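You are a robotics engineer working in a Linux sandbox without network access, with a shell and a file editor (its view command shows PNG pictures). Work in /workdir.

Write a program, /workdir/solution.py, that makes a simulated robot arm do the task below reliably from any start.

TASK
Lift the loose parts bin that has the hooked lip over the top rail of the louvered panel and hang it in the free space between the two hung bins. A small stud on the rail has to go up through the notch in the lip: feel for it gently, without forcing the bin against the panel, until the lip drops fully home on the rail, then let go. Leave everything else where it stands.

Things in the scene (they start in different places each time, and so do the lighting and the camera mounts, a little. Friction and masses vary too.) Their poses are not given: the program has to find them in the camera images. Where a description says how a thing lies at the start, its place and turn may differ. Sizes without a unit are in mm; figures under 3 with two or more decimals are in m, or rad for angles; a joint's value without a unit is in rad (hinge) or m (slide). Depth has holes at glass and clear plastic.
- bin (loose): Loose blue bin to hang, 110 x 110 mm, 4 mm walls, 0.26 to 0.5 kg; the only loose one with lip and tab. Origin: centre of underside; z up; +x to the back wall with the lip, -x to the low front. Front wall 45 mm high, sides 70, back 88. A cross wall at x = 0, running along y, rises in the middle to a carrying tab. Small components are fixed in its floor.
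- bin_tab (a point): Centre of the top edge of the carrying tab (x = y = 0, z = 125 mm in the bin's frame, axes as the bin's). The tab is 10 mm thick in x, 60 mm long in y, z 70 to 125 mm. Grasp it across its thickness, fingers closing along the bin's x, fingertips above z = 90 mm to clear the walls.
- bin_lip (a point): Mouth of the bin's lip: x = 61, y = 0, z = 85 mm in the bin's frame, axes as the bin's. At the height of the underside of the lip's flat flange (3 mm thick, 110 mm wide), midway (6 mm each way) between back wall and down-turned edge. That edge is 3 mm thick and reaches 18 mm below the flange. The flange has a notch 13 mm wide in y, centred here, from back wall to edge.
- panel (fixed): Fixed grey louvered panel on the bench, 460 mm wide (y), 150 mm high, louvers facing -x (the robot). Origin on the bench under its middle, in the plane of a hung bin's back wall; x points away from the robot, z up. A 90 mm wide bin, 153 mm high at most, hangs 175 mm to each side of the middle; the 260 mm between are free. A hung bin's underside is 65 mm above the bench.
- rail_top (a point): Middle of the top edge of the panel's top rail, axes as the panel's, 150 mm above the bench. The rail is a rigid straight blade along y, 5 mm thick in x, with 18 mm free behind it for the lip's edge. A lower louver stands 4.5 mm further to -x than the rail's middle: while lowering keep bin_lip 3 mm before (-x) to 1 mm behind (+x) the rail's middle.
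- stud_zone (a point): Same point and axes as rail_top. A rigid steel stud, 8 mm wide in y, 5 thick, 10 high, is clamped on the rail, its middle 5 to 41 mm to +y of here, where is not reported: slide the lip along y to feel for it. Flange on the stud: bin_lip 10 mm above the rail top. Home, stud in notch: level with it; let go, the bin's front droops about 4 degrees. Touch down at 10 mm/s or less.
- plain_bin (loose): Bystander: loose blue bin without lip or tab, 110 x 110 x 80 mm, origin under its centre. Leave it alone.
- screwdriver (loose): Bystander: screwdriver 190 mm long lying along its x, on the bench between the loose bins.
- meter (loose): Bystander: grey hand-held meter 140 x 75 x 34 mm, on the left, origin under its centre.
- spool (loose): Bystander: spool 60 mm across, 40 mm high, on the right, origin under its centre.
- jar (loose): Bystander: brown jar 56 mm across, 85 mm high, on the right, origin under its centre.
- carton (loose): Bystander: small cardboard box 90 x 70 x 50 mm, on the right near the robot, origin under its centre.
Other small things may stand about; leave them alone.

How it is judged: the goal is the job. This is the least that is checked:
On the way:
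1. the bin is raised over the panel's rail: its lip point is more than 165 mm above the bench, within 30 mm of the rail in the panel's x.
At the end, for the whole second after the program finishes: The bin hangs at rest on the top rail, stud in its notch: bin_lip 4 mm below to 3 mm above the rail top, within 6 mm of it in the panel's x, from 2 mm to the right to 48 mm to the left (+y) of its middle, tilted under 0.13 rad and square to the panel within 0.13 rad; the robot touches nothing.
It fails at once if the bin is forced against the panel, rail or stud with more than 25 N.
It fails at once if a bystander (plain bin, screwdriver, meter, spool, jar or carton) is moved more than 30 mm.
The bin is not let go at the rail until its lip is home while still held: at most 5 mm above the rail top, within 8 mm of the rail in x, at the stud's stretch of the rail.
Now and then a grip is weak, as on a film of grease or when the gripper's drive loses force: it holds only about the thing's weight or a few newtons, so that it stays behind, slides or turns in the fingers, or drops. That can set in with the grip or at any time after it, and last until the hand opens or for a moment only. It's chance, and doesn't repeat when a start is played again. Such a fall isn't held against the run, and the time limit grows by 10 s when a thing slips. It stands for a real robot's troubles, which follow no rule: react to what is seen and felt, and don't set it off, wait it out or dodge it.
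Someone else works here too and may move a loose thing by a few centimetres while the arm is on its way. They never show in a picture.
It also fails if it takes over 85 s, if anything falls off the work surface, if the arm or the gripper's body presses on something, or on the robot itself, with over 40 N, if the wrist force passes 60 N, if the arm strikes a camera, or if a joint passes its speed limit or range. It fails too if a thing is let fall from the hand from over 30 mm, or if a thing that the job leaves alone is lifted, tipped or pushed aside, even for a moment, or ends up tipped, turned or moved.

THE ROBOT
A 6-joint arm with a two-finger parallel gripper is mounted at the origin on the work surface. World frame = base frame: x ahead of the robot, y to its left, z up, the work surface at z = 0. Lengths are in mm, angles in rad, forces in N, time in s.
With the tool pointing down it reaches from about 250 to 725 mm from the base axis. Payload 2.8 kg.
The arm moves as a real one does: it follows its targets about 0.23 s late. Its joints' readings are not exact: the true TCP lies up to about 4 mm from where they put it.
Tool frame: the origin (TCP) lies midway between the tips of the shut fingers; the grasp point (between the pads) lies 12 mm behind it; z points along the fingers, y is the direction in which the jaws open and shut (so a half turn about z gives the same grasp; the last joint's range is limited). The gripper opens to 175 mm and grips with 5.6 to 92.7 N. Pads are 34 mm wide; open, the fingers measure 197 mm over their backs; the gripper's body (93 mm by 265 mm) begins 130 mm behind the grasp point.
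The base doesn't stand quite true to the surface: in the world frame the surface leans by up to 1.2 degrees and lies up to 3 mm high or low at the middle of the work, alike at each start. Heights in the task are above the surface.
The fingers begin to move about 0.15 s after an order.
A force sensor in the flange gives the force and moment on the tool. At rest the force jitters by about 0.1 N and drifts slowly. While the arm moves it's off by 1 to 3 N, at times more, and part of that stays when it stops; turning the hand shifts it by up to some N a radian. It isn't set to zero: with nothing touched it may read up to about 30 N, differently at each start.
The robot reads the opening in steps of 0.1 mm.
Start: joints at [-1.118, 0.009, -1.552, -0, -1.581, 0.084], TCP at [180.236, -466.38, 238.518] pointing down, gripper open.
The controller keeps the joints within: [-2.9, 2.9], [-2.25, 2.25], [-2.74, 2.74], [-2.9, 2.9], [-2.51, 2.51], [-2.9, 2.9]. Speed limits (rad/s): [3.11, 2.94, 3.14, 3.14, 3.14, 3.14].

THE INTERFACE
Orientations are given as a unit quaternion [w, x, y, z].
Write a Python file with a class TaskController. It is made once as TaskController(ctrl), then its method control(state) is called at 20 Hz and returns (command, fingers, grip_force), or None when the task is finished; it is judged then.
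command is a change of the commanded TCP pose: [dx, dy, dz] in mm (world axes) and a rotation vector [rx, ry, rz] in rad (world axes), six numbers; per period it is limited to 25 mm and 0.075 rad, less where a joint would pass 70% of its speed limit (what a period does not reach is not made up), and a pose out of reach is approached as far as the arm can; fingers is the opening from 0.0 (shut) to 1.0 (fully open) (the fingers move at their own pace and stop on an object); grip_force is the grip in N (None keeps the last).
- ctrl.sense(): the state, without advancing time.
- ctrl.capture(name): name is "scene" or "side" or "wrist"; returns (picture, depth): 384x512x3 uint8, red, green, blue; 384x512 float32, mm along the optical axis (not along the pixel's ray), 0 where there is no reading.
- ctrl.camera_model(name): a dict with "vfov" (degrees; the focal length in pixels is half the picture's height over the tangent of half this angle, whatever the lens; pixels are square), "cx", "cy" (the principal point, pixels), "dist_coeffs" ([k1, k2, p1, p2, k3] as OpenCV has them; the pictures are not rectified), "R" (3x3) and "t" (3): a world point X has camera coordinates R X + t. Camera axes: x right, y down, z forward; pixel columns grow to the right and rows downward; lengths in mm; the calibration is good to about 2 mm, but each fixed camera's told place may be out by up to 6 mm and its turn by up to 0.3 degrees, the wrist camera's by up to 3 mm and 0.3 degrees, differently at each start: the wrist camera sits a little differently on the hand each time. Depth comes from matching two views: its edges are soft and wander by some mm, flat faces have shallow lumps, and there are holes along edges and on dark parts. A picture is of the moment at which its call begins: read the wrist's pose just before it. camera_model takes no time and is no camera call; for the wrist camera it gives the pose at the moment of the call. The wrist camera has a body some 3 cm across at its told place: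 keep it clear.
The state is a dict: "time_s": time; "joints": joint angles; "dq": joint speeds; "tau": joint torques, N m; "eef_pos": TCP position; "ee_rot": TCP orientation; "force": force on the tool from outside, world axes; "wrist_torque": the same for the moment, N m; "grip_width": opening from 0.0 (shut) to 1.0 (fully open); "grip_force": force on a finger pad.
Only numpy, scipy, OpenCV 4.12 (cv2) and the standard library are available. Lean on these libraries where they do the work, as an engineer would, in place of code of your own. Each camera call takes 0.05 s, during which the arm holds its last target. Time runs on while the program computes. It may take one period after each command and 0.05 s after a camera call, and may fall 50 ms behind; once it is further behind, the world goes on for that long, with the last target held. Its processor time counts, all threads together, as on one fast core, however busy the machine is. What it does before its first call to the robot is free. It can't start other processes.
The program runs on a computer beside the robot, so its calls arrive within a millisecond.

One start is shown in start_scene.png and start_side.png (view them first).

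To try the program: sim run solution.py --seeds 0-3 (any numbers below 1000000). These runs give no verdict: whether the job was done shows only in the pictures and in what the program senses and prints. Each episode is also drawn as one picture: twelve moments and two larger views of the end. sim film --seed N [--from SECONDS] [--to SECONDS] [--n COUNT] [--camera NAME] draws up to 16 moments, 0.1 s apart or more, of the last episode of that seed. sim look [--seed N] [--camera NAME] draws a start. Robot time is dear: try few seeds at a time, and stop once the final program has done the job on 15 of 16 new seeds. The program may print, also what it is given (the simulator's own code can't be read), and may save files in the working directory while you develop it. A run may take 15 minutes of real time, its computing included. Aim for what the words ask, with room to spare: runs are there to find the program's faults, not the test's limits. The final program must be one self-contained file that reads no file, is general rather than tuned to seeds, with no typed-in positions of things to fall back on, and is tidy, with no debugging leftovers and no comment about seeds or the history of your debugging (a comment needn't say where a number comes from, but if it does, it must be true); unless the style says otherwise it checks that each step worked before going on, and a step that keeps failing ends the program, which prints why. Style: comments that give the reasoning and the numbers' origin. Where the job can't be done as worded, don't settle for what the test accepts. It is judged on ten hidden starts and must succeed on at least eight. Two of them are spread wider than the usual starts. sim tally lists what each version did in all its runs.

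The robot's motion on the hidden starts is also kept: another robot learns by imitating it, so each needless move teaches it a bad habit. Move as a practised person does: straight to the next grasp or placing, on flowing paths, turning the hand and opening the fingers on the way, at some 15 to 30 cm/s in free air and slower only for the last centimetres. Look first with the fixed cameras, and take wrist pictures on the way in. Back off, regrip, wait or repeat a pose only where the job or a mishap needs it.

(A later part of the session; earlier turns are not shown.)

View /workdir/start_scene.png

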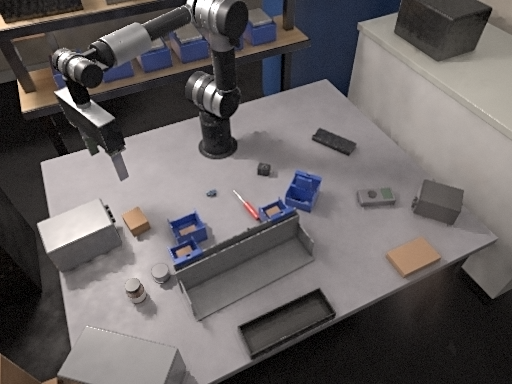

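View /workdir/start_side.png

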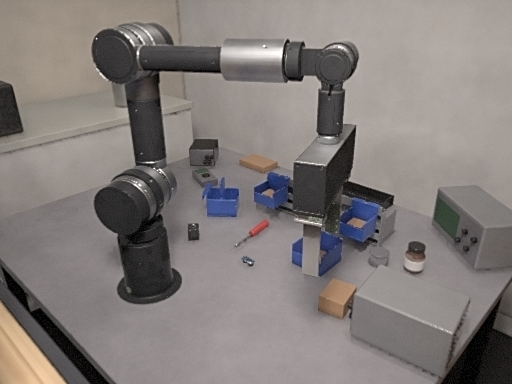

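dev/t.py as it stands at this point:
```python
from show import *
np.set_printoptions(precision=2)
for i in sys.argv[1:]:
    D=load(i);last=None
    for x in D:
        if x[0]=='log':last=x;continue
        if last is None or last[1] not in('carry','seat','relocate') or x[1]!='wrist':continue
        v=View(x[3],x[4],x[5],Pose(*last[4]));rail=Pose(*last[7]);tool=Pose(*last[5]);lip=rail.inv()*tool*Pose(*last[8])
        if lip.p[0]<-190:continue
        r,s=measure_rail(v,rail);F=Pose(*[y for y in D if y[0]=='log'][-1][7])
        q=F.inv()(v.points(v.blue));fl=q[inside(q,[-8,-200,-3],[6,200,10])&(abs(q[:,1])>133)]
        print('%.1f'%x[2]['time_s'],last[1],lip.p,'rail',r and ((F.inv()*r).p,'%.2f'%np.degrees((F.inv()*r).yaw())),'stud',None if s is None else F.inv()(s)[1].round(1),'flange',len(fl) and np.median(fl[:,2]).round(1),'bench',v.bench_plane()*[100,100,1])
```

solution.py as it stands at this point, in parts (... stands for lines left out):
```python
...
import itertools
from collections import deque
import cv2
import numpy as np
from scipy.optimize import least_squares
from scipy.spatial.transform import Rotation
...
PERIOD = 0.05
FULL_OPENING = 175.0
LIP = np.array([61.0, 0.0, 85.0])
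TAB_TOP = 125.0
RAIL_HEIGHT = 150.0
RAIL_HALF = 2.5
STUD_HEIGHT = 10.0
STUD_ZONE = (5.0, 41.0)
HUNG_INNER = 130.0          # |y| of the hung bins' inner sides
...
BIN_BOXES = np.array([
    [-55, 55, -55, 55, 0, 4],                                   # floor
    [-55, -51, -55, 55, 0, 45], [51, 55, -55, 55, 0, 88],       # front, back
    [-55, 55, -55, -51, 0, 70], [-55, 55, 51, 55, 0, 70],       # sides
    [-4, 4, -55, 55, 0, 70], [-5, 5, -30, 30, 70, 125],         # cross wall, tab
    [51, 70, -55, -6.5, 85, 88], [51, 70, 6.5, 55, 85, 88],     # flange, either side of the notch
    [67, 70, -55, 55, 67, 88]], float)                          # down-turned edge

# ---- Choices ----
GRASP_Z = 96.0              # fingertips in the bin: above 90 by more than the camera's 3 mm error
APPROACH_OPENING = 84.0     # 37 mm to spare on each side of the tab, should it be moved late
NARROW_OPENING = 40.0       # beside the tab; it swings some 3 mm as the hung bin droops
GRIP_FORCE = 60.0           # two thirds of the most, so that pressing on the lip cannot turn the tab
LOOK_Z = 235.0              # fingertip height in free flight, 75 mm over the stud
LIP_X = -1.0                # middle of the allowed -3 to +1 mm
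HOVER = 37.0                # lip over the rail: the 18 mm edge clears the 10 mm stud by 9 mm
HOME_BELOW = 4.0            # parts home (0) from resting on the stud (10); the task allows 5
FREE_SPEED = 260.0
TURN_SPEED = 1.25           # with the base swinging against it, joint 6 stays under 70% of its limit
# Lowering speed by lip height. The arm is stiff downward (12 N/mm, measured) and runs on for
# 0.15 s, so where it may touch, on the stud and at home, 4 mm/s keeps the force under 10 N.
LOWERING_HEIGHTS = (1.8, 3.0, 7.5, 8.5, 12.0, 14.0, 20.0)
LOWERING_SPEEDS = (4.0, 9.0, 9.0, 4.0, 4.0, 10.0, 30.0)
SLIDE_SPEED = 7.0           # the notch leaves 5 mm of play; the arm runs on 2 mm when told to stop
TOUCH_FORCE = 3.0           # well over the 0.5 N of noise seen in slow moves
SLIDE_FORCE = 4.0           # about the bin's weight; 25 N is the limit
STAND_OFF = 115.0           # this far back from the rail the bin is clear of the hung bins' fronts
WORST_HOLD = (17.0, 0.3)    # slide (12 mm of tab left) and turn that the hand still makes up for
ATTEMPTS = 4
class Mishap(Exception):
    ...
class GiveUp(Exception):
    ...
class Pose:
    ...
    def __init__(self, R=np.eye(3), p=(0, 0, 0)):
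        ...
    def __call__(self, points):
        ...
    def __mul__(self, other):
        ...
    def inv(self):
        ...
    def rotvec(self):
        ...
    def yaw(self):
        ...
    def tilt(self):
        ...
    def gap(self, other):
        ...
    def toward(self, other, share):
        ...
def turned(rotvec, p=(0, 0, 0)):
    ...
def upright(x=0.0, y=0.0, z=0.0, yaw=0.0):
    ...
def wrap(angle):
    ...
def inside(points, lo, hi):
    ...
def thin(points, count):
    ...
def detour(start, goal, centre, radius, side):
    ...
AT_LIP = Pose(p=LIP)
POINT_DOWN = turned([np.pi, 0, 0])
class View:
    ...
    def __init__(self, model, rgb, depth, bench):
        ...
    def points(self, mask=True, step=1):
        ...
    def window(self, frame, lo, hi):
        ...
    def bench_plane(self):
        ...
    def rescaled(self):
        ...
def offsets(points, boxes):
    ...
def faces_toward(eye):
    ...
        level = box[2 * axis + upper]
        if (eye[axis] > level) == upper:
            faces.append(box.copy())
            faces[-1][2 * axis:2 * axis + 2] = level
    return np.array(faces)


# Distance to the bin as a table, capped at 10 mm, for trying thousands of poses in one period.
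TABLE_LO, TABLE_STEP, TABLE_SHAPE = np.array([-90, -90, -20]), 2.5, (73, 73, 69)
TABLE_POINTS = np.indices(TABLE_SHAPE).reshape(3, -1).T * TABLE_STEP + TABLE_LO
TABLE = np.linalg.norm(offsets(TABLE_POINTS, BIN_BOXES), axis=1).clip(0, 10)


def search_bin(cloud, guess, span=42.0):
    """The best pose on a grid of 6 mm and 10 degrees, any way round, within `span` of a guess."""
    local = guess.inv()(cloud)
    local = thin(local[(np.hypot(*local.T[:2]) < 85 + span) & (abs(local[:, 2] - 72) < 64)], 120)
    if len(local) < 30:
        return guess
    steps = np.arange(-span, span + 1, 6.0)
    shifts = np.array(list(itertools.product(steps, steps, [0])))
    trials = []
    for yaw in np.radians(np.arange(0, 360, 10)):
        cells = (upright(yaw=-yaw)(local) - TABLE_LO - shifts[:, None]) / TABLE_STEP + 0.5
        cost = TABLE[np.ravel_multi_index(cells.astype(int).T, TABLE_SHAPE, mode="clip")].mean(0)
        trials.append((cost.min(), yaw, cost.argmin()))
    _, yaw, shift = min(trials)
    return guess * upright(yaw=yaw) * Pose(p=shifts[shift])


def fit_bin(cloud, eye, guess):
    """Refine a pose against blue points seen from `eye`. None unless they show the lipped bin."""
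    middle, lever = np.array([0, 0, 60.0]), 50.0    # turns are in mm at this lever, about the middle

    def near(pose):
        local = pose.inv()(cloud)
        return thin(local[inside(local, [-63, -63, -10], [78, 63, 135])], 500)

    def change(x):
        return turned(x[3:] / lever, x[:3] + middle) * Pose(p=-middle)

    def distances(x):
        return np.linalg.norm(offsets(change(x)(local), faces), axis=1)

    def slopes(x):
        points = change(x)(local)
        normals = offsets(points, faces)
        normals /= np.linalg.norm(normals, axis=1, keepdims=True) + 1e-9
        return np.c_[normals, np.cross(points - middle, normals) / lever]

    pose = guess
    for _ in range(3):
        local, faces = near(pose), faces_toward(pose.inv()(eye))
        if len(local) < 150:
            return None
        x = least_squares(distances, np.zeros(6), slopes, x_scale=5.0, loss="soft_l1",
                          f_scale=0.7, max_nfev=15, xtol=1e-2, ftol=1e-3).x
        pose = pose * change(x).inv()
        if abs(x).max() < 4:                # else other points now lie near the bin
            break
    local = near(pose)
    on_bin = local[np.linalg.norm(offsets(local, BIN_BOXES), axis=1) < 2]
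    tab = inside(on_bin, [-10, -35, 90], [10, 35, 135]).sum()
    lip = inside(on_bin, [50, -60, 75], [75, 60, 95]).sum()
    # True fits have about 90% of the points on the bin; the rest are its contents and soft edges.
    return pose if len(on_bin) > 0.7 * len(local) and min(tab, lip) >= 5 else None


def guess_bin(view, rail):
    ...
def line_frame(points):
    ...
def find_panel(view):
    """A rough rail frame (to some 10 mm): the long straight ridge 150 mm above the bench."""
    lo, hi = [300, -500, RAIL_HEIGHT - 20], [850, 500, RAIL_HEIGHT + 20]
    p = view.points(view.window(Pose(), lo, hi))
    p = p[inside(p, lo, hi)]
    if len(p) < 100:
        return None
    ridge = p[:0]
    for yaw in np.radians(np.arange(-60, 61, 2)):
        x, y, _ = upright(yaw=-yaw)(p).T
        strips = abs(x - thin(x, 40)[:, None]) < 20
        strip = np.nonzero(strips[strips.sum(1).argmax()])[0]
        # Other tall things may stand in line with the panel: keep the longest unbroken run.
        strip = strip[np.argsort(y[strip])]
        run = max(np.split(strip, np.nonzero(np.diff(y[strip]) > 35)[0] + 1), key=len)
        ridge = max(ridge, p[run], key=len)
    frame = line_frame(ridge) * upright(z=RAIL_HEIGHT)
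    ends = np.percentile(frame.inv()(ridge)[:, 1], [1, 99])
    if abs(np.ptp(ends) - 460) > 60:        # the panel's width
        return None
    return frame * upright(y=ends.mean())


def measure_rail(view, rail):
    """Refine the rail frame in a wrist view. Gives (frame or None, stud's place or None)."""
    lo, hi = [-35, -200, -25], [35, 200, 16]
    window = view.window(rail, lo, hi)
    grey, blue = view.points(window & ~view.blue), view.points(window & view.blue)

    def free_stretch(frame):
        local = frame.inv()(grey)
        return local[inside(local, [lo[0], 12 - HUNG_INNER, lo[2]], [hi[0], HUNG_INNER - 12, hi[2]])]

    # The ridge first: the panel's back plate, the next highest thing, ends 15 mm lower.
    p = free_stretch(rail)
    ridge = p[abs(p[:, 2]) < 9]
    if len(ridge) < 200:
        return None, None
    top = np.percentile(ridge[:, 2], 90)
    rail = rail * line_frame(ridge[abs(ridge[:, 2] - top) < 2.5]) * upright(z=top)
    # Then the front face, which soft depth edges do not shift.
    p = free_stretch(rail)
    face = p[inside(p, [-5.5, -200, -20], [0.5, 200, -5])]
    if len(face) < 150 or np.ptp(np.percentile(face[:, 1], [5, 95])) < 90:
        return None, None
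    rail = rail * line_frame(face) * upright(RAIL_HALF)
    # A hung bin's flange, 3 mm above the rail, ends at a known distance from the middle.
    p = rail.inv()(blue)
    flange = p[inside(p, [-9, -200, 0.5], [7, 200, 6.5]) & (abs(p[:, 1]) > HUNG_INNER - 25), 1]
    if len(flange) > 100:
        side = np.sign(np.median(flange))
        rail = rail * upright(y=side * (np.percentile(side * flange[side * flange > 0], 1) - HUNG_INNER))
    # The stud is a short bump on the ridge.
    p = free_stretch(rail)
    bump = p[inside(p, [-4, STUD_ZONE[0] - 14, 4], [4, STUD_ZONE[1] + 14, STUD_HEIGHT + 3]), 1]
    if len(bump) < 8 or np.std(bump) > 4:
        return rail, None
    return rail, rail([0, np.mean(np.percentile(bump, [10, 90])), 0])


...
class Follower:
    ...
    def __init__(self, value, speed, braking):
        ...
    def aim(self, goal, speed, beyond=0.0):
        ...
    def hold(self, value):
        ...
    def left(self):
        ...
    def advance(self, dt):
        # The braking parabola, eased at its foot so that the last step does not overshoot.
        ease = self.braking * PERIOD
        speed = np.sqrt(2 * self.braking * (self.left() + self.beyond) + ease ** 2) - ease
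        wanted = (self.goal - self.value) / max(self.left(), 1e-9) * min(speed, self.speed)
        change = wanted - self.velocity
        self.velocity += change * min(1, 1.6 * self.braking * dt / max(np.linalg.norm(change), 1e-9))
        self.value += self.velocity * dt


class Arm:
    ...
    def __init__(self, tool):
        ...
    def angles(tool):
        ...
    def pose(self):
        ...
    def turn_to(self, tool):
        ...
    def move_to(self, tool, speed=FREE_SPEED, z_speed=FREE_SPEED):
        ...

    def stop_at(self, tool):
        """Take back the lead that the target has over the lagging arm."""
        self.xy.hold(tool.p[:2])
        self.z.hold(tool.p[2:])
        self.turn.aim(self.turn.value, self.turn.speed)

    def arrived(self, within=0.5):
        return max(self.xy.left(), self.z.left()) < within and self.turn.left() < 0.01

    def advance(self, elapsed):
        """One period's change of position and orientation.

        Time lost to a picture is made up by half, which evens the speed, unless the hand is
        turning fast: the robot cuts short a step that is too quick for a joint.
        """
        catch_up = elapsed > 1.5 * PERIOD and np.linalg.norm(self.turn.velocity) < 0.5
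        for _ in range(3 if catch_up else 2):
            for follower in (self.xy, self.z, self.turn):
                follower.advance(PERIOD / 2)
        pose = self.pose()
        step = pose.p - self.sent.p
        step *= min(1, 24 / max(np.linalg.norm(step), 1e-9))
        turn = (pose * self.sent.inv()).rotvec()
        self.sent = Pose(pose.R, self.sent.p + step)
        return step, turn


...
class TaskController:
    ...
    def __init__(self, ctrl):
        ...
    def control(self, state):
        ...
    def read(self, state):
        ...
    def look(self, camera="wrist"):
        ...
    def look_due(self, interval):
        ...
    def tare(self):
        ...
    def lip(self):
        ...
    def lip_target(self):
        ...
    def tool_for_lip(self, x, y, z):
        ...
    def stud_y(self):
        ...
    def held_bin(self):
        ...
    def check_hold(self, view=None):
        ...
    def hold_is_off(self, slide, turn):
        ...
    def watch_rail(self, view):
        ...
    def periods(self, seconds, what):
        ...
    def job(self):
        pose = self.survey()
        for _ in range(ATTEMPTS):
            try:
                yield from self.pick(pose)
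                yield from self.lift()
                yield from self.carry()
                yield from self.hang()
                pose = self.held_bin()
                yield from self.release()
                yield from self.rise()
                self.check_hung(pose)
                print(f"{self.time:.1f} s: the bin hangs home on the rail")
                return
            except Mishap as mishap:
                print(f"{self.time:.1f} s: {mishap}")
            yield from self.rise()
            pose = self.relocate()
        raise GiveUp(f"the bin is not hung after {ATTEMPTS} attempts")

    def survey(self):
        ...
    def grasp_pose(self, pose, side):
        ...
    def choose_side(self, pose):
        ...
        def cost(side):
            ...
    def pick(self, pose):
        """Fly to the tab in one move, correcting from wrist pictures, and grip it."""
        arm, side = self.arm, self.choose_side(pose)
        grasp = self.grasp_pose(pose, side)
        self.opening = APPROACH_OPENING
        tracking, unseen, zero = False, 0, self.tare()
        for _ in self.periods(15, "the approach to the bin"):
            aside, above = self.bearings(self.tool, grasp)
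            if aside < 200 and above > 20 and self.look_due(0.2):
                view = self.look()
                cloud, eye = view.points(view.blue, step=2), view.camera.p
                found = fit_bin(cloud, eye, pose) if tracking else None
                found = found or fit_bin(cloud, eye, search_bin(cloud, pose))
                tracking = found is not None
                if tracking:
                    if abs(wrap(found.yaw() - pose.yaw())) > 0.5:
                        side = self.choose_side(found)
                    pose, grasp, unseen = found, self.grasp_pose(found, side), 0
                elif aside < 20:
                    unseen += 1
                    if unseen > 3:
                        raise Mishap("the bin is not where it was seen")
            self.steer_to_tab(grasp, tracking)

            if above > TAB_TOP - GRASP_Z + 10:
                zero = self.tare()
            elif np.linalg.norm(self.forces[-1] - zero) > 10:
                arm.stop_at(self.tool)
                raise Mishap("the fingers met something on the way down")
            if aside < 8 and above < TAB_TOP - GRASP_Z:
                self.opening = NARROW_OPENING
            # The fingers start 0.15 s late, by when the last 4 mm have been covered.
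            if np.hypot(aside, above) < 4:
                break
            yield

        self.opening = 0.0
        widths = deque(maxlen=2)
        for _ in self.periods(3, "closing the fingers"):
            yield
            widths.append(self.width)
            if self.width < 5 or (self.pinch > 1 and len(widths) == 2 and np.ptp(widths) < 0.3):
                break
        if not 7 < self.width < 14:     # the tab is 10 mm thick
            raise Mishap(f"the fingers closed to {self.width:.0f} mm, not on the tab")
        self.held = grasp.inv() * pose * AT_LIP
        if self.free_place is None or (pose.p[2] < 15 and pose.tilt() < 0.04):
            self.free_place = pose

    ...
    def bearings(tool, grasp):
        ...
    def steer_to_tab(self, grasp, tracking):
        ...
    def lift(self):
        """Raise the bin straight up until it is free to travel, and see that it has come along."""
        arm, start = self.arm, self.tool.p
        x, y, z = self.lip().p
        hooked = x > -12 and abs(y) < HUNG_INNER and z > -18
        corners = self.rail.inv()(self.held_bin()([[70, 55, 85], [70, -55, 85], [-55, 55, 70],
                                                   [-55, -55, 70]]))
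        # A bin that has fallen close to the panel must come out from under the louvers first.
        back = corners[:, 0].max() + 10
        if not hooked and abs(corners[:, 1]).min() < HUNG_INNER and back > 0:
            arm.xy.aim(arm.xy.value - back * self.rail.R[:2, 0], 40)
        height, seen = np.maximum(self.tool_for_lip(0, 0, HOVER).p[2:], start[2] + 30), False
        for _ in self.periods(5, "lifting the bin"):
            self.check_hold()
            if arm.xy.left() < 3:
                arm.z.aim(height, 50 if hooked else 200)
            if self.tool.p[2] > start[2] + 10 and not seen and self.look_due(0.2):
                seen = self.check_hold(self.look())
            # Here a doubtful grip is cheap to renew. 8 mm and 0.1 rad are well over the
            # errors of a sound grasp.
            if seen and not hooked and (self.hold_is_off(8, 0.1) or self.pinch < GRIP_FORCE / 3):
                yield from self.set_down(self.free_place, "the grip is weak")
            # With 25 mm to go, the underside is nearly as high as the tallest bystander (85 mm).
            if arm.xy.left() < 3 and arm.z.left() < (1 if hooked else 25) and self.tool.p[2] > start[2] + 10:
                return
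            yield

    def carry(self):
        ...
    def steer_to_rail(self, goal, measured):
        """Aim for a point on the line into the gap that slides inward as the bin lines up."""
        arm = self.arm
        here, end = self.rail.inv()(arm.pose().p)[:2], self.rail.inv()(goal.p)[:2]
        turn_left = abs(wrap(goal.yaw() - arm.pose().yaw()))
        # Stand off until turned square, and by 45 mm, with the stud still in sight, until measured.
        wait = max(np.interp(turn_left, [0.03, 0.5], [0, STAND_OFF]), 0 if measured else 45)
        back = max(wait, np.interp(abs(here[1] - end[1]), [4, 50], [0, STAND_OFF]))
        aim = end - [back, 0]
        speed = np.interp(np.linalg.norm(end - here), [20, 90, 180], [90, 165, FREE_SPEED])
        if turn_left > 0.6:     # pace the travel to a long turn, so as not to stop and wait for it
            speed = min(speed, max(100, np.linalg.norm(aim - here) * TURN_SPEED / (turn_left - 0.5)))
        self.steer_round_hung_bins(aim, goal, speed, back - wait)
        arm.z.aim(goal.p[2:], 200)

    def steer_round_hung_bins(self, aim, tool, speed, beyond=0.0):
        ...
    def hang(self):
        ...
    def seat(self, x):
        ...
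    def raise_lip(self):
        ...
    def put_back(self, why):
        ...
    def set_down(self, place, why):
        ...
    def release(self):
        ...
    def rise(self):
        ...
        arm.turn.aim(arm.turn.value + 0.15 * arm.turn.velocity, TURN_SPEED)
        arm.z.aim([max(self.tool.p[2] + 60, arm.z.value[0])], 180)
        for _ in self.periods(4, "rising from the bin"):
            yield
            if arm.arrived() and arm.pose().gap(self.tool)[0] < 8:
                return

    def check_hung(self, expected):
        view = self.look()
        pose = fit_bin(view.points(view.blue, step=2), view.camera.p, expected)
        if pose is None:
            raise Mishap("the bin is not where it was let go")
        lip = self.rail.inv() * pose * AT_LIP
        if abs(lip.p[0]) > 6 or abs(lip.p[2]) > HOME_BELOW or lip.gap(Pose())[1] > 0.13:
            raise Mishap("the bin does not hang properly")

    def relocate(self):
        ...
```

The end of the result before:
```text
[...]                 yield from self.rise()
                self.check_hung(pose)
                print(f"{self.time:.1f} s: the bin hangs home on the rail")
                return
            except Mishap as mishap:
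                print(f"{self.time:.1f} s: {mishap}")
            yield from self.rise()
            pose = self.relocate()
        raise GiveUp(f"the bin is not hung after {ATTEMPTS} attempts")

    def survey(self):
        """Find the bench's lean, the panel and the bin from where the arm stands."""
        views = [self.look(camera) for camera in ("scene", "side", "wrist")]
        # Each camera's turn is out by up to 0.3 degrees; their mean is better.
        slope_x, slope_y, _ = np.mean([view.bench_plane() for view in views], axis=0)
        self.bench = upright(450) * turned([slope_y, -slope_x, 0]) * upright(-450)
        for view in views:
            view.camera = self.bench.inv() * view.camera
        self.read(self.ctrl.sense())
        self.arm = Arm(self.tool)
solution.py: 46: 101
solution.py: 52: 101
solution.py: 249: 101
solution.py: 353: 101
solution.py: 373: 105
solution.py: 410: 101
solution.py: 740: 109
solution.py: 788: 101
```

```bash
cd /workdir; python3 - <<'E'
s=open('solution.py').read()
def rep(a,b):
    global s
    assert s.count(a)==1,a
    s=s.replace(a,b)
rep("# two thirds of the most, so that pressing on the lip cannot turn the tab","# two thirds of the most: pressing on the lip must not turn the tab")
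rep("# with the base swinging against it, joint 6 stays under 70% of its limit","# keeps joint 6 under 70% of its limit, even against the base's swing")
rep("""The arm is stiff downward (12 N/mm, measured) and runs on for
# 0.15 s, so where it may touch, on the stud and at home, 4 mm/s keeps the force under 10 N.""","""The arm is stiff downward (about 12 N/mm, measured) and runs on
# for 0.15 s, so where it may touch, on the stud and at home, 4 mm/s gives a touch of some 8 N.""")
rep("# turns are in mm at this lever, about the middle","# turns about the middle, in mm at this lever")
rep("def search_bin(cloud, guess, span=42.0):\n    \"\"\"The best pose on a grid of 6 mm and 10 degrees, any way round, within `span` of a guess.\"\"\"\n",
    "def search_bin(cloud, guess):\n    \"\"\"The best pose near a guess, any way round, on a grid of 6 mm and 10 degrees.\"\"\"\n    span = 54.0     # the fixed cameras' error of up to 20 mm, plus a nudge of a few centimetres\n")
rep("for trying thousands of poses in one period","for trying thousands of poses at once")
rep("(to some 10 mm)","(to some 15 mm)")
rep("lo, hi = [-35, -200, -25], [35, 200, 16]","lo, hi = [-35, -200, -35], [35, 200, 22]")
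rep("""        return local[inside(local, [lo[0], 12 - HUNG_INNER, lo[2]], [hi[0], HUNG_INNER - 12, hi[2]])]
""","""        return local[inside(local, lo, hi) & (abs(local[:, 1]) < HUNG_INNER - 12)]
""")
rep("""    ridge = p[abs(p[:, 2]) < 9]
    if len(ridge) < 200:
        return None, None
""","""    ridge = p[abs(p[:, 2] - np.percentile(p[:, 2], 95)) < 9] if len(p) else p
    if len(ridge) < 200:
        return None, None
""")
rep("""        rail = rail * upright(y=side * (np.percentile(side * flange[side * flange > 0], 1) - HUNG_INNER))
""","""        inner_end = np.percentile(abs(flange[side * flange > 0]), 1)
        rail = rail * upright(y=side * (inner_end - HUNG_INNER))
""")
rep("""        self.velocity += change * min(1, 1.6 * self.braking * dt / max(np.linalg.norm(change), 1e-9))
""","""        most = 1.6 * self.braking * dt      # more than the braking, so that it can also steer
        self.velocity += change * most / max(np.linalg.norm(change), most)
""")
rep("""    def arrived(self, within=0.5):
        return max(self.xy.left(), self.z.left()) < within and""","""    def arrived(self):
        return max(self.xy.left(), self.z.left()) < 0.5 and""")
rep("step *= min(1, 24 / max(np.linalg.norm(step), 1e-9))","step *= 24 / max(np.linalg.norm(step), 24)      # the robot takes 25 mm a period at most")
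rep("pose.yaw())) > 0.5:","pose.yaw())) > 0.2:")
rep("""            if arm.xy.left() < 3 and arm.z.left() < (1 if hooked else 25) and self.tool.p[2] > start[2] + 10:
""","""            if risen and arm.xy.left() < 3 and arm.z.left() < (1 if hooked else 25):
""")
rep("""            if self.tool.p[2] > start[2] + 10 and not seen and""","""            risen = self.tool.p[2] > start[2] + 10
            if risen and not seen and""")
rep("""            speed = min(speed, max(100, np.linalg.norm(aim - here) * TURN_SPEED / (turn_left - 0.5)))
""","""            seconds = (turn_left - 0.5) / TURN_SPEED
            speed = min(speed, max(100, np.linalg.norm(aim - here) / seconds))
""")
rep("""                self.check_hung(pose)
                print(f"{self.time:.1f} s: the bin hangs home on the rail")
""","""                self.check_hung(pose)
""")
rep("""        if abs(lip.p[0]) > 6 or abs(lip.p[2]) > HOME_BELOW or lip.gap(Pose())[1] > 0.13:
            raise Mishap("the bin does not hang properly")
""","""        x, y, z = lip.p
        where = f"lip at x {x:.1f}, y {y:.1f}, z {z:.1f} mm, tilt {lip.tilt():.2f} rad"
        # The task's own bounds on x, tilt and squareness.
        if abs(x) > 6 or abs(z) > HOME_BELOW or max(lip.tilt(), abs(lip.yaw())) > 0.13:
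            raise Mishap(f"the bin does not hang properly: {where}")
        print(f"{self.time:.1f} s: the bin hangs on the rail, {where}")
""")
rep("""    def check_hung(self, expected):
""","""    def check_hung(self, expected):
        \"\"\"See that the bin, now let go, has stayed home.\"\"\"
""")
open('solution.py','w').write(s)
E
awk 'length>100{print FNR": "length}' solution.py; cd dev; python3 t.py 1341_ | head -7| cut -c1-110;python3 t.py 539_ | head -8 | cut -c1-110; cd ..; sed -n '/def survey/,$p' solution.py; sim run solution.py --seeds 100-107 | grep -v -e drawn -e printed:
```

```text
7.3 carry [-169.87  199.91   38.81] rail None stud None flange 1.6 bench [ 0.03  0.22 -6.21]
7.5 carry [-152.22  141.41   39.27] rail (array([ 1.57,  2.78, -0.82]), '-0.44') stud 28.3 flange 1.8 bench [ 
7.7 carry [-145.02   87.99   43.23] rail (array([ 1.39,  2.90, -0.92]), '-0.21') stud 29.3 flange 2.2 bench [ 
7.9 carry [-128.65   46.34   42.11] rail (array([ 0.64,  0.53, -0.62]), '0.02') stud 28.1 flange 1.6 bench [ 0
8.1 carry [-103.92   21.49   40.63] rail (array([ 0.67,  0.58, -0.39]), '-0.15') stud 28.8 flange 1.7 bench [ 
8.3 carry [-75.88  12.36  38.86] rail (array([ 0.38, -0.63, -0.28]), '-0.01') stud 28.4 flange 1.8 bench [ 0.3
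8.5 carry [-56.30   8.97  38.24] rail (array([ 0.43, -0.27, -0.16]), '-0.31') stud None flange 1.9 bench [ 0.3
7.4 carry [-162.52  148.36   38.91] rail None stud None flange 1.6 bench [-0.56  0.39 -0.21]
7.6 carry [-148.03  104.71   39.07] rail None stud None flange 1.8 bench [-0.49  0.35  0.04]
7.8 carry [-135.30   65.71   38.96] rail (array([-0.16,  0.03, -0.29]), '-0.20') stud 7.6 flange 2.1 bench [-0
8.0 carry [-108.05   30.19   39.07] rail (array([ 0.10,  0.10, -0.43]), '-0.24') stud 7.7 flange 2.1 bench [-0
8.2 carry [-83.35  14.50  39.30] rail (array([-0.58, -0.08, -0.05]), '-0.43') stud 8.7 flange 2.4 bench [-0.43
8.4 carry [-58.51  11.96  38.93] rail (array([-1.05, -0.66, -0.25]), '-0.52') stud 8.5 flange 2.7 bench [-0.45
8.6 carry [-35.48  12.36  39.32] rail (array([ 0.56,  0.27,  0.16]), '0.31') stud 8.4 flange 2.9 bench [-0.41 
8.8 carry [-18.33  12.23  38.01] rail (array([ 0.03,  0.50,  0.33]), '-0.44') stud None flange 3.1 bench [-0.4
    def survey(self):
        """Find the bench's lean, the panel and the bin from where the arm stands."""
        views = [self.look(camera) for camera in ("scene", "side", "wrist")]
        # Each camera's turn is out by up to 0.3 degrees; their mean is better.
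        slope_x, slope_y, _ = np.mean([view.bench_plane() for view in views], axis=0)
        self.bench = upright(450) * turned([slope_y, -slope_x, 0]) * upright(-450)
        for view in views:
            view.camera = self.bench.inv() * view.camera
        self.read(self.ctrl.sense())
        self.arm = Arm(self.tool)
        scene, side = views[0].rescaled(), views[1].rescaled()
        self.rail = find_panel(scene) or find_panel(self.look("scene").rescaled())
        if self.rail is None:
            raise GiveUp("the panel was not found")
        pose = next(itertools.chain(guess_bin(scene, self.rail), guess_bin(side, self.rail)), None)
        if pose is None:
            raise GiveUp("the bin with the lip was not found")
        return pose

    def grasp_pose(self, pose, side):
        """Jaws along the bin's x; `side` picks one of the two equal grasps."""
        if pose.tilt() < 0.04:      # it stands flat: the bench's lean is known better than its own
            pose = upright(*pose([0, 0, GRASP_Z]), pose.yaw()) * upright(z=-GRASP_Z)
        return pose * upright(z=GRASP_Z, yaw=side * np.pi / 2) * POINT_DOWN

    def choose_side(self, pose):
        """The grasp with the least turning from here to the rail, within joint 6's range."""
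        def cost(side):
            joint6 = wrap(np.arctan2(pose.p[1], pose.p[0]) - pose.yaw() - side * np.pi / 2)
            at_bin = np.arctan2(pose.p[1], pose.p[0]) - joint6
            at_rail = self.rail.yaw() + side * np.pi / 2
            turning = abs(at_bin - self.arm.turn.value[2]) + 2 * abs(at_rail - at_bin)
            return turning + 100 * (abs(joint6) > 2.6)      # 0.3 rad inside its limit
        return min((-1, 1), key=cost)

    def pick(self, pose):
        """Fly to the tab in one move, correcting from wrist pictures, and grip it."""
        arm, side = self.arm, self.choose_side(pose)
        grasp = self.grasp_pose(pose, side)
        self.opening = APPROACH_OPENING
        tracking, unseen, zero = False, 0, self.tare()
        for _ in self.periods(15, "the approach to the bin"):
            aside, above = self.bearings(self.tool, grasp)
            if aside < 200 and above > 20 and self.look_due(0.2):
                view = self.look()
                cloud, eye = view.points(view.blue, step=2), view.camera.p
                found = fit_bin(cloud, eye, pose) if tracking else None
                found = found or fit_bin(cloud, eye, search_bin(cloud, pose))
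                tracking = found is not None
                if tracking:
                    if abs(wrap(found.yaw() - pose.yaw())) > 0.2:
                        side = self.choose_side(found)
                    pose, grasp, unseen = found, self.grasp_pose(found, side), 0
                elif aside < 20:
                    unseen += 1
                    if unseen > 3:
                        raise Mishap("the bin is not where it was seen")
            self.steer_to_tab(grasp, tracking)

            if above > TAB_TOP - GRASP_Z + 10:
                zero = self.tare()
            elif np.linalg.norm(self.forces[-1] - zero) > 10:
                arm.stop_at(self.tool)
                raise Mishap("the fingers met something on the way down")
            if aside < 8 and above < TAB_TOP - GRASP_Z:
                self.opening = NARROW_OPENING
            # The fingers start 0.15 s late, by when the last 4 mm have been covered.
            if np.hypot(aside, above) < 4:
                break
            yield

        self.opening = 0.0
        widths = deque(maxlen=2)
        for _ in self.periods(3, "closing the fingers"):
            yield
            widths.append(self.width)
            if self.width < 5 or (self.pinch > 1 and len(widths) == 2 and np.ptp(widths) < 0.3):
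                break
        if not 7 < self.width < 14:     # the tab is 10 mm thick
            raise Mishap(f"the fingers closed to {self.width:.0f} mm, not on the tab")
        self.held = grasp.inv() * pose * AT_LIP
        if self.free_place is None or (pose.p[2] < 15 and pose.tilt() < 0.04):
            self.free_place = pose

    @staticmethod
    def bearings(tool, grasp):
        """How far the hand is to the side of a grasp, and above it."""
        x, y, z = grasp.inv()(tool.p)
        return np.hypot(x, y), -z

    def steer_to_tab(self, grasp, tracking):
        """Come down a funnel, whose neck is passed only when lined up with a bin in sight."""
        arm, neck = self.arm, TAB_TOP - GRASP_Z + 28
        arm.turn_to(grasp)
        aside, above = self.bearings(arm.pose(), grasp)
        if tracking and aside < 6 and arm.turn.left() < 0.1:
            goal = grasp([0, 0, -np.clip(above - 15, 0, neck)])     # along the tab, if that leans
            height = grasp.p[2]
        else:
            goal = grasp([0, 0, -neck])
            height = min(goal[2] + 0.8 * max(0.0, aside - 20), max(LOOK_Z, goal[2] + 25))
        # The arm cannot reach within 250 mm of its base: swing round it at 340 mm.
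        side = np.copysign(1, goal[1] - arm.xy.value[1])
        arm.xy.aim(detour(arm.xy.value, goal[:2], np.zeros(2), 340, side), FREE_SPEED)
        arm.z.aim([height], 160 if above > neck else 110)

    def lift(self):
        """Raise the bin straight up until it is free to travel, and see that it has come along."""
        arm, start = self.arm, self.tool.p
        x, y, z = self.lip().p
        hooked = x > -12 and abs(y) < HUNG_INNER and z > -18
        corners = self.rail.inv()(self.held_bin()([[70, 55, 85], [70, -55, 85], [-55, 55, 70],
                                                   [-55, -55, 70]]))
        # A bin that has fallen close to the panel must come out from under the louvers first.
        back = corners[:, 0].max() + 10
        if not hooked and abs(corners[:, 1]).min() < HUNG_INNER and back > 0:
            arm.xy.aim(arm.xy.value - back * self.rail.R[:2, 0], 40)
        height, seen = np.maximum(self.tool_for_lip(0, 0, HOVER).p[2:], start[2] + 30), False
        for _ in self.periods(5, "lifting the bin"):
            self.check_hold()
            if arm.xy.left() < 3:
                arm.z.aim(height, 50 if hooked else 200)
            risen = self.tool.p[2] > start[2] + 10
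            if risen and not seen and self.look_due(0.2):
                seen = self.check_hold(self.look())
            # Here a doubtful grip is cheap to renew. 8 mm and 0.1 rad are well over the
            # errors of a sound grasp.
            if seen and not hooked and (self.hold_is_off(8, 0.1) or self.pinch < GRIP_FORCE / 3):
                yield from self.set_down(self.free_place, "the grip is weak")
            # With 25 mm to go, the underside is nearly as high as the tallest bystander (85 mm).
            if risen and arm.xy.left() < 3 and arm.z.left() < (1 if hooked else 25):
                return
            yield

    def carry(self):
        """Bring the bin round the hung bins until its lip hovers over the rail."""
        arm, unseen, waited, zero = self.arm, 0, 0, self.tare()
        for _ in self.periods(15, "carrying the bin to the rail"):
            self.check_hold()
            x, y, _ = self.lip().p
            by_rail = x > -190 and abs(y) < 140
            if self.look_due(0.2 if by_rail else 0.4):
                view = self.look()
                unseen = 0 if self.check_hold(view) else unseen + 1
                if unseen > 2 or self.hold_is_off(*WORST_HOLD):
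                    yield from self.put_back("the bin has shifted in the fingers")
                if by_rail and x < -30:     # nearer, the bin hides the rail
                    self.watch_rail(view)

            # If the stud does not show within half a second, it will be felt for.
            measured = self.rail_sightings >= 2 and (bool(self.studs) or waited > 8)
            if not measured and arm.xy.left() < 5:
                waited += 1
                if waited > 40:
                    yield from self.put_back("the wrist camera does not find the rail")
            goal = self.tool_for_lip(LIP_X, self.stud_y(), HOVER)
            self.steer_to_rail(goal, measured)

            if x < -25:
                zero = self.tare()
            elif np.linalg.norm(self.forces[-1] - zero) > 12:
                arm.stop_at(self.tool)
                yield from self.put_back("the bin met the panel sooner than it should")
            if measured and arm.arrived() and goal.gap(self.tool)[0] < 3.5:
                return
            yield

    def steer_to_rail(self, goal, measured):
        """Aim for a point on the line into the gap that slides inward as the bin lines up."""
        arm = self.arm
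        here, end = self.rail.inv()(arm.pose().p)[:2], self.rail.inv()(goal.p)[:2]
        turn_left = abs(wrap(goal.yaw() - arm.pose().yaw()))
        # Stand off until turned square, and by 45 mm, with the stud still in sight, until measured.
        wait = max(np.interp(turn_left, [0.03, 0.5], [0, STAND_OFF]), 0 if measured else 45)
        back = max(wait, np.interp(abs(here[1] - end[1]), [4, 50], [0, STAND_OFF]))
        aim = end - [back, 0]
        speed = np.interp(np.linalg.norm(end - here), [20, 90, 180], [90, 165, FREE_SPEED])
        if turn_left > 0.6:     # pace the travel to a long turn, so as not to stop and wait for it
            seconds = (turn_left - 0.5) / TURN_SPEED
            speed = min(speed, max(100, np.linalg.norm(aim - here) / seconds))
        self.steer_round_hung_bins(aim, goal, speed, back - wait)
        arm.z.aim(goal.p[2:], 200)

    def steer_round_hung_bins(self, aim, tool, speed, beyond=0.0):
        """Head for `aim` (x, y in the rail frame), turning to `tool` where there is room."""
        arm = self.arm
        here = self.rail.inv()(arm.pose().p)[:2]
        side = np.copysign(1, here[1] if abs(here[1]) > 70 else aim[1])
        # A hung bin fits in a circle of 66 mm, the turning bin in one of 78 mm; the rest of
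        # the 180 mm is for the rough panel pose and for the lagging arm cutting the bend.
        hung = np.array([-48, side * (HUNG_INNER + 45)])
        if np.linalg.norm(here - hung) > 150 or arm.pose().gap(tool)[1] < 0.3:
            arm.turn_to(tool)
        if max(abs(here[1]), abs(aim[1])) > 70:
            aim = detour(here, aim, hung, 180, side * np.sign(abs(here[1]) - abs(aim[1])))
        arm.xy.aim(self.rail([*aim, 0])[:2], speed, beyond)

    def hang(self):
        """Lower the lip home. If it catches high up, its x was off: try a little to each side."""
        for x in (LIP_X, LIP_X + 2.5, LIP_X - 2.5):
            if (yield from self.seat(x)):
                return
            print(f"{self.time:.1f} s: the lip is stuck {self.lip().p[2]:.0f} mm above the rail")
            yield from self.raise_lip()
        yield from self.put_back("the lip does not go home on the rail")

    def seat(self, x):
        """Feel the lip down; while it rests on the stud, slide. True once it is home."""
        arm, y, zero = self.arm, self.stud_y(), self.tare()
        # A stud that was seen is close by: try 6 mm each way before the whole zone.
        ends = [STUD_ZONE[1] + 6, STUD_ZONE[0] - 6]
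        sweep = [y + 6, y - 6] + ends if self.studs else ends
        resting, tared, high_at = False, False, self.time
        for _ in self.periods(30, "feeling for the stud"):
            fast = self.lip().p[2] > 18     # where a slip that goes unseen would matter most
            self.check_hold(self.look() if self.look_due(0.25 if fast else 0.5) else None)
            lip, target = self.lip().p, self.lip_target().p
            if self.hold_is_off(*WORST_HOLD) and lip[2] > 18:
                yield from self.put_back("the bin has shifted in the fingers")
            push_x, push_y, load = self.rail.R.T @ (np.mean(list(self.forces)[-2:], axis=0) - zero)
            if not tared and lip[2] < STUD_HEIGHT + 3 and abs(load) < 2:
                zero, tared = self.tare(), True
            if abs(push_x) > 4:         # rubbing on the rail or a louver: give way at 2 mm/s
                x += np.copysign(0.1, push_x)

            if load > TOUCH_FORCE and not resting:
                arm.z.hold(self.tool.p[2:])
                resting = True
                if self.check_hold(self.look()):
                    lip = self.lip().p
                if lip[2] > STUD_HEIGHT + 4:
                    return False
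            elif resting and load < TOUCH_FORCE - 1:
                resting, y = False, target[1]
            if lip[2] > HOME_BELOW:
                high_at = self.time

            # A greasy tab slides through the fingers rather than press back, so a lip that
            # pictures show at home for 2 s, twice as long as touching down takes, counts too.
            if lip[2] < HOME_BELOW and abs(lip[0]) < 6 and (resting or self.time - high_at > 2):
                return True
            if resting:
                to_go = sweep[0] - target[1]
                if abs(to_go) < 0.3 or -np.sign(to_go) * push_y > 9:    # sliding takes 3 N
                    sweep.pop(0)
                    if not sweep:
                        return False
                arm.xy.aim(self.tool_for_lip(x, sweep[0], target[2]).p[:2], SLIDE_SPEED)
                arm.z.aim(arm.z.value + 0.015 * (load - SLIDE_FORCE), 5)
            else:
                lined_up = np.hypot(target[0] - x, target[1] - y) < 1 or target[2] < HOVER - 5
                speed = np.interp(target[2], LOWERING_HEIGHTS, LOWERING_SPEEDS)
                arm.move_to(self.tool_for_lip(x, y, -6 if lined_up else HOVER), 20, speed)
            yield

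    def raise_lip(self):
        """Bring the lip straight up to where its edge clears the stud."""
        self.arm.stop_at(self.arm.pose())
        self.arm.z.aim(self.arm.z.value + max(0.0, HOVER - self.lip_target().p[2]), 60)
        for _ in self.periods(4, "raising the lip"):
            self.check_hold()
            if self.arm.arrived():
                return
            yield

    def put_back(self, why):
        """Take the bin back to where it stood, the one place known to be free."""
        if self.lip().p[0] > -25:
            yield from self.raise_lip()
        goal = self.free_place * AT_LIP * self.held.inv()
        end = self.rail.inv()(goal.p)[:2]
        for _ in self.periods(10, "taking the bin back"):
            self.check_hold()
            x, y, _ = self.rail.inv()(self.arm.pose().p)
            if abs(y) < 70 and abs(end[1]) > 70 and x > -150:       # straight out of the gap first
                self.arm.xy.aim(self.rail([-200, y, 0])[:2], 160, 100)
            else:
                self.steer_round_hung_bins(end, goal, FREE_SPEED)
                if self.arm.pose().gap(goal)[1] < 0.05 and self.arm.xy.left() < 5:
                    break
            yield
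        yield from self.set_down(self.free_place, why)

    def set_down(self, place, why):
        """Lower the bin on to the bench and let go, then start over."""
        arm, zero = self.arm, self.tare()
        for _ in self.periods(8, "setting the bin down"):
            self.check_hold(self.look() if self.look_due(0.3) else None)
            goal = place * AT_LIP * self.held.inv()
            gap = arm.z.value[0] - goal.p[2]
            arm.move_to(upright(z=-4) * goal, 100, np.interp(gap, [6, 40], [10, 120]))
            if self.tool.p[2] > goal.p[2] + 15:
                zero = self.tare()
            elif (self.forces[-1] - zero)[2] > 5 or self.tool.p[2] < goal.p[2] - 1:
                break
            yield
        yield from self.release()
        raise Mishap(why)

    def release(self):
        self.arm.stop_at(self.tool)
        self.opening = NARROW_OPENING
        for _ in self.periods(2, "opening the fingers"):
            yield
            if self.width > NARROW_OPENING - 15:
                return

    def rise(self):
        """Open, come to a stop and rise clear of the tab, which the fingers overlap by 29 mm."""
        arm = self.arm
        self.opening = max(self.opening, NARROW_OPENING)
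        arm.xy.aim(arm.xy.value + 0.15 * arm.xy.velocity, FREE_SPEED)
        arm.turn.aim(arm.turn.value + 0.15 * arm.turn.velocity, TURN_SPEED)
        arm.z.aim([max(self.tool.p[2] + 60, arm.z.value[0])], 180)
        for _ in self.periods(4, "rising from the bin"):
            yield
            if arm.arrived() and arm.pose().gap(self.tool)[0] < 8:
                return

    def check_hung(self, expected):
        """See that the bin, now let go, has stayed home."""
        view = self.look()
        pose = fit_bin(view.points(view.blue, step=2), view.camera.p, expected)
        if pose is None:
            raise Mishap("the bin is not where it was let go")
        lip = self.rail.inv() * pose * AT_LIP
        x, y, z = lip.p
        where = f"lip at x {x:.1f}, y {y:.1f}, z {z:.1f} mm, tilt {lip.tilt():.2f} rad"
        # The task's own bounds on x, tilt and squareness.
        if abs(x) > 6 or abs(z) > HOME_BELOW or max(lip.tilt(), abs(lip.yaw())) > 0.13:
            raise Mishap(f"the bin does not hang properly: {where}")
        print(f"{self.time:.1f} s: the bin hangs on the rail, {where}")

    def relocate(self):
        """Find the bin after a mishap: under the hand if it is there, else by the fixed cameras."""
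        view = self.look()
        for guess in guess_bin(view, self.rail):
            pose = fit_bin(view.points(view.blue, step=2), view.camera.p, guess)
            if pose is not None:
                return pose
        for camera in ("scene", "side"):
            for guess in guess_bin(self.look(camera).rescaled(), self.rail):
                return guess
        raise GiveUp("the bin is not to be seen standing anywhere")
seed 100: ran (13.66 s, 0.06 s of it while the program computed)
  peaks (forces smoothed over 0.04 s; joint_speed as a share of its limit): {'wrist_N': 6.85, 'joint_speed': 0.23}
    12.3 s: the bin hangs on the rail, lip at x -2.4, y 39.5, z -0.8 mm, tilt 0.05 rad
seed 101: ran (12.85 s, 0.05 s of it while the program computed)
  peaks (forces smoothed over 0.04 s; joint_speed as a share of its limit): {'wrist_N': 6.92, 'joint_speed': 0.24}
    11.5 s: the bin hangs on the rail, lip at x -2.0, y 14.1, z -0.5 mm, tilt 0.05 rad
seed 102: ran (14.46 s, 0.06 s of it while the program computed)
  peaks (forces smoothed over 0.04 s; joint_speed as a share of its limit): {'wrist_N': 6.24, 'joint_speed': 0.29}; upsets: ['bin was moved 26 mm at 1.7 s']
    13.1 s: the bin hangs on the rail, lip at x -2.6, y 29.7, z -0.9 mm, tilt 0.05 rad
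seed 103: ran (13.51 s, 0.06 s of it while the program computed)
  peaks (forces smoothed over 0.04 s; joint_speed as a share of its limit): {'wrist_N': 6.85, 'joint_speed': 0.24}; upsets: ['bin was moved 18 mm at 1.4 s']
    12.2 s: the bin hangs on the rail, lip at x -2.8, y 35.5, z -0.8 mm, tilt 0.06 rad
seed 104: ran (14.6 s, 0.05 s of it while the program computed)
  peaks (forces smoothed over 0.04 s; joint_speed as a share of its limit): {'wrist_N': 6.09, 'joint_speed': 0.49}
    13.2 s: the bin hangs on the rail, lip at x -2.4, y 18.6, z -0.9 mm, tilt 0.06 rad
seed 105: ran (15.6 s, 0.05 s of it while the program computed)
  peaks (forces smoothed over 0.04 s; joint_speed as a share of its limit): {'wrist_N': 5.47, 'joint_speed': 0.33}; upsets: ['bin was moved 29 mm at 3.8 s']
    14.2 s: the bin hangs on the rail, lip at x -2.6, y 18.5, z -0.3 mm, tilt 0.06 rad
seed 106: ran (14.01 s, 0.06 s of it while the program computed)
  peaks (forces smoothed over 0.04 s; joint_speed as a share of its limit): {'wrist_N': 5.56, 'joint_speed': 0.31}
    12.7 s: the bin hangs on the rail, lip at x -1.8, y 40.7, z -0.7 mm, tilt 0.05 rad
seed 107: ran (14.95 s, 0.05 s of it while the program computed)
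  peaks (forces smoothed over 0.04 s; joint_speed as a share of its limit): {'wrist_N': 6.97, 'joint_speed': 0.51}
    13.6 s: the bin hangs on the rail, lip at x -2.4, y 22.7, z -1.2 mm, tilt 0.05 rad
8 run
```

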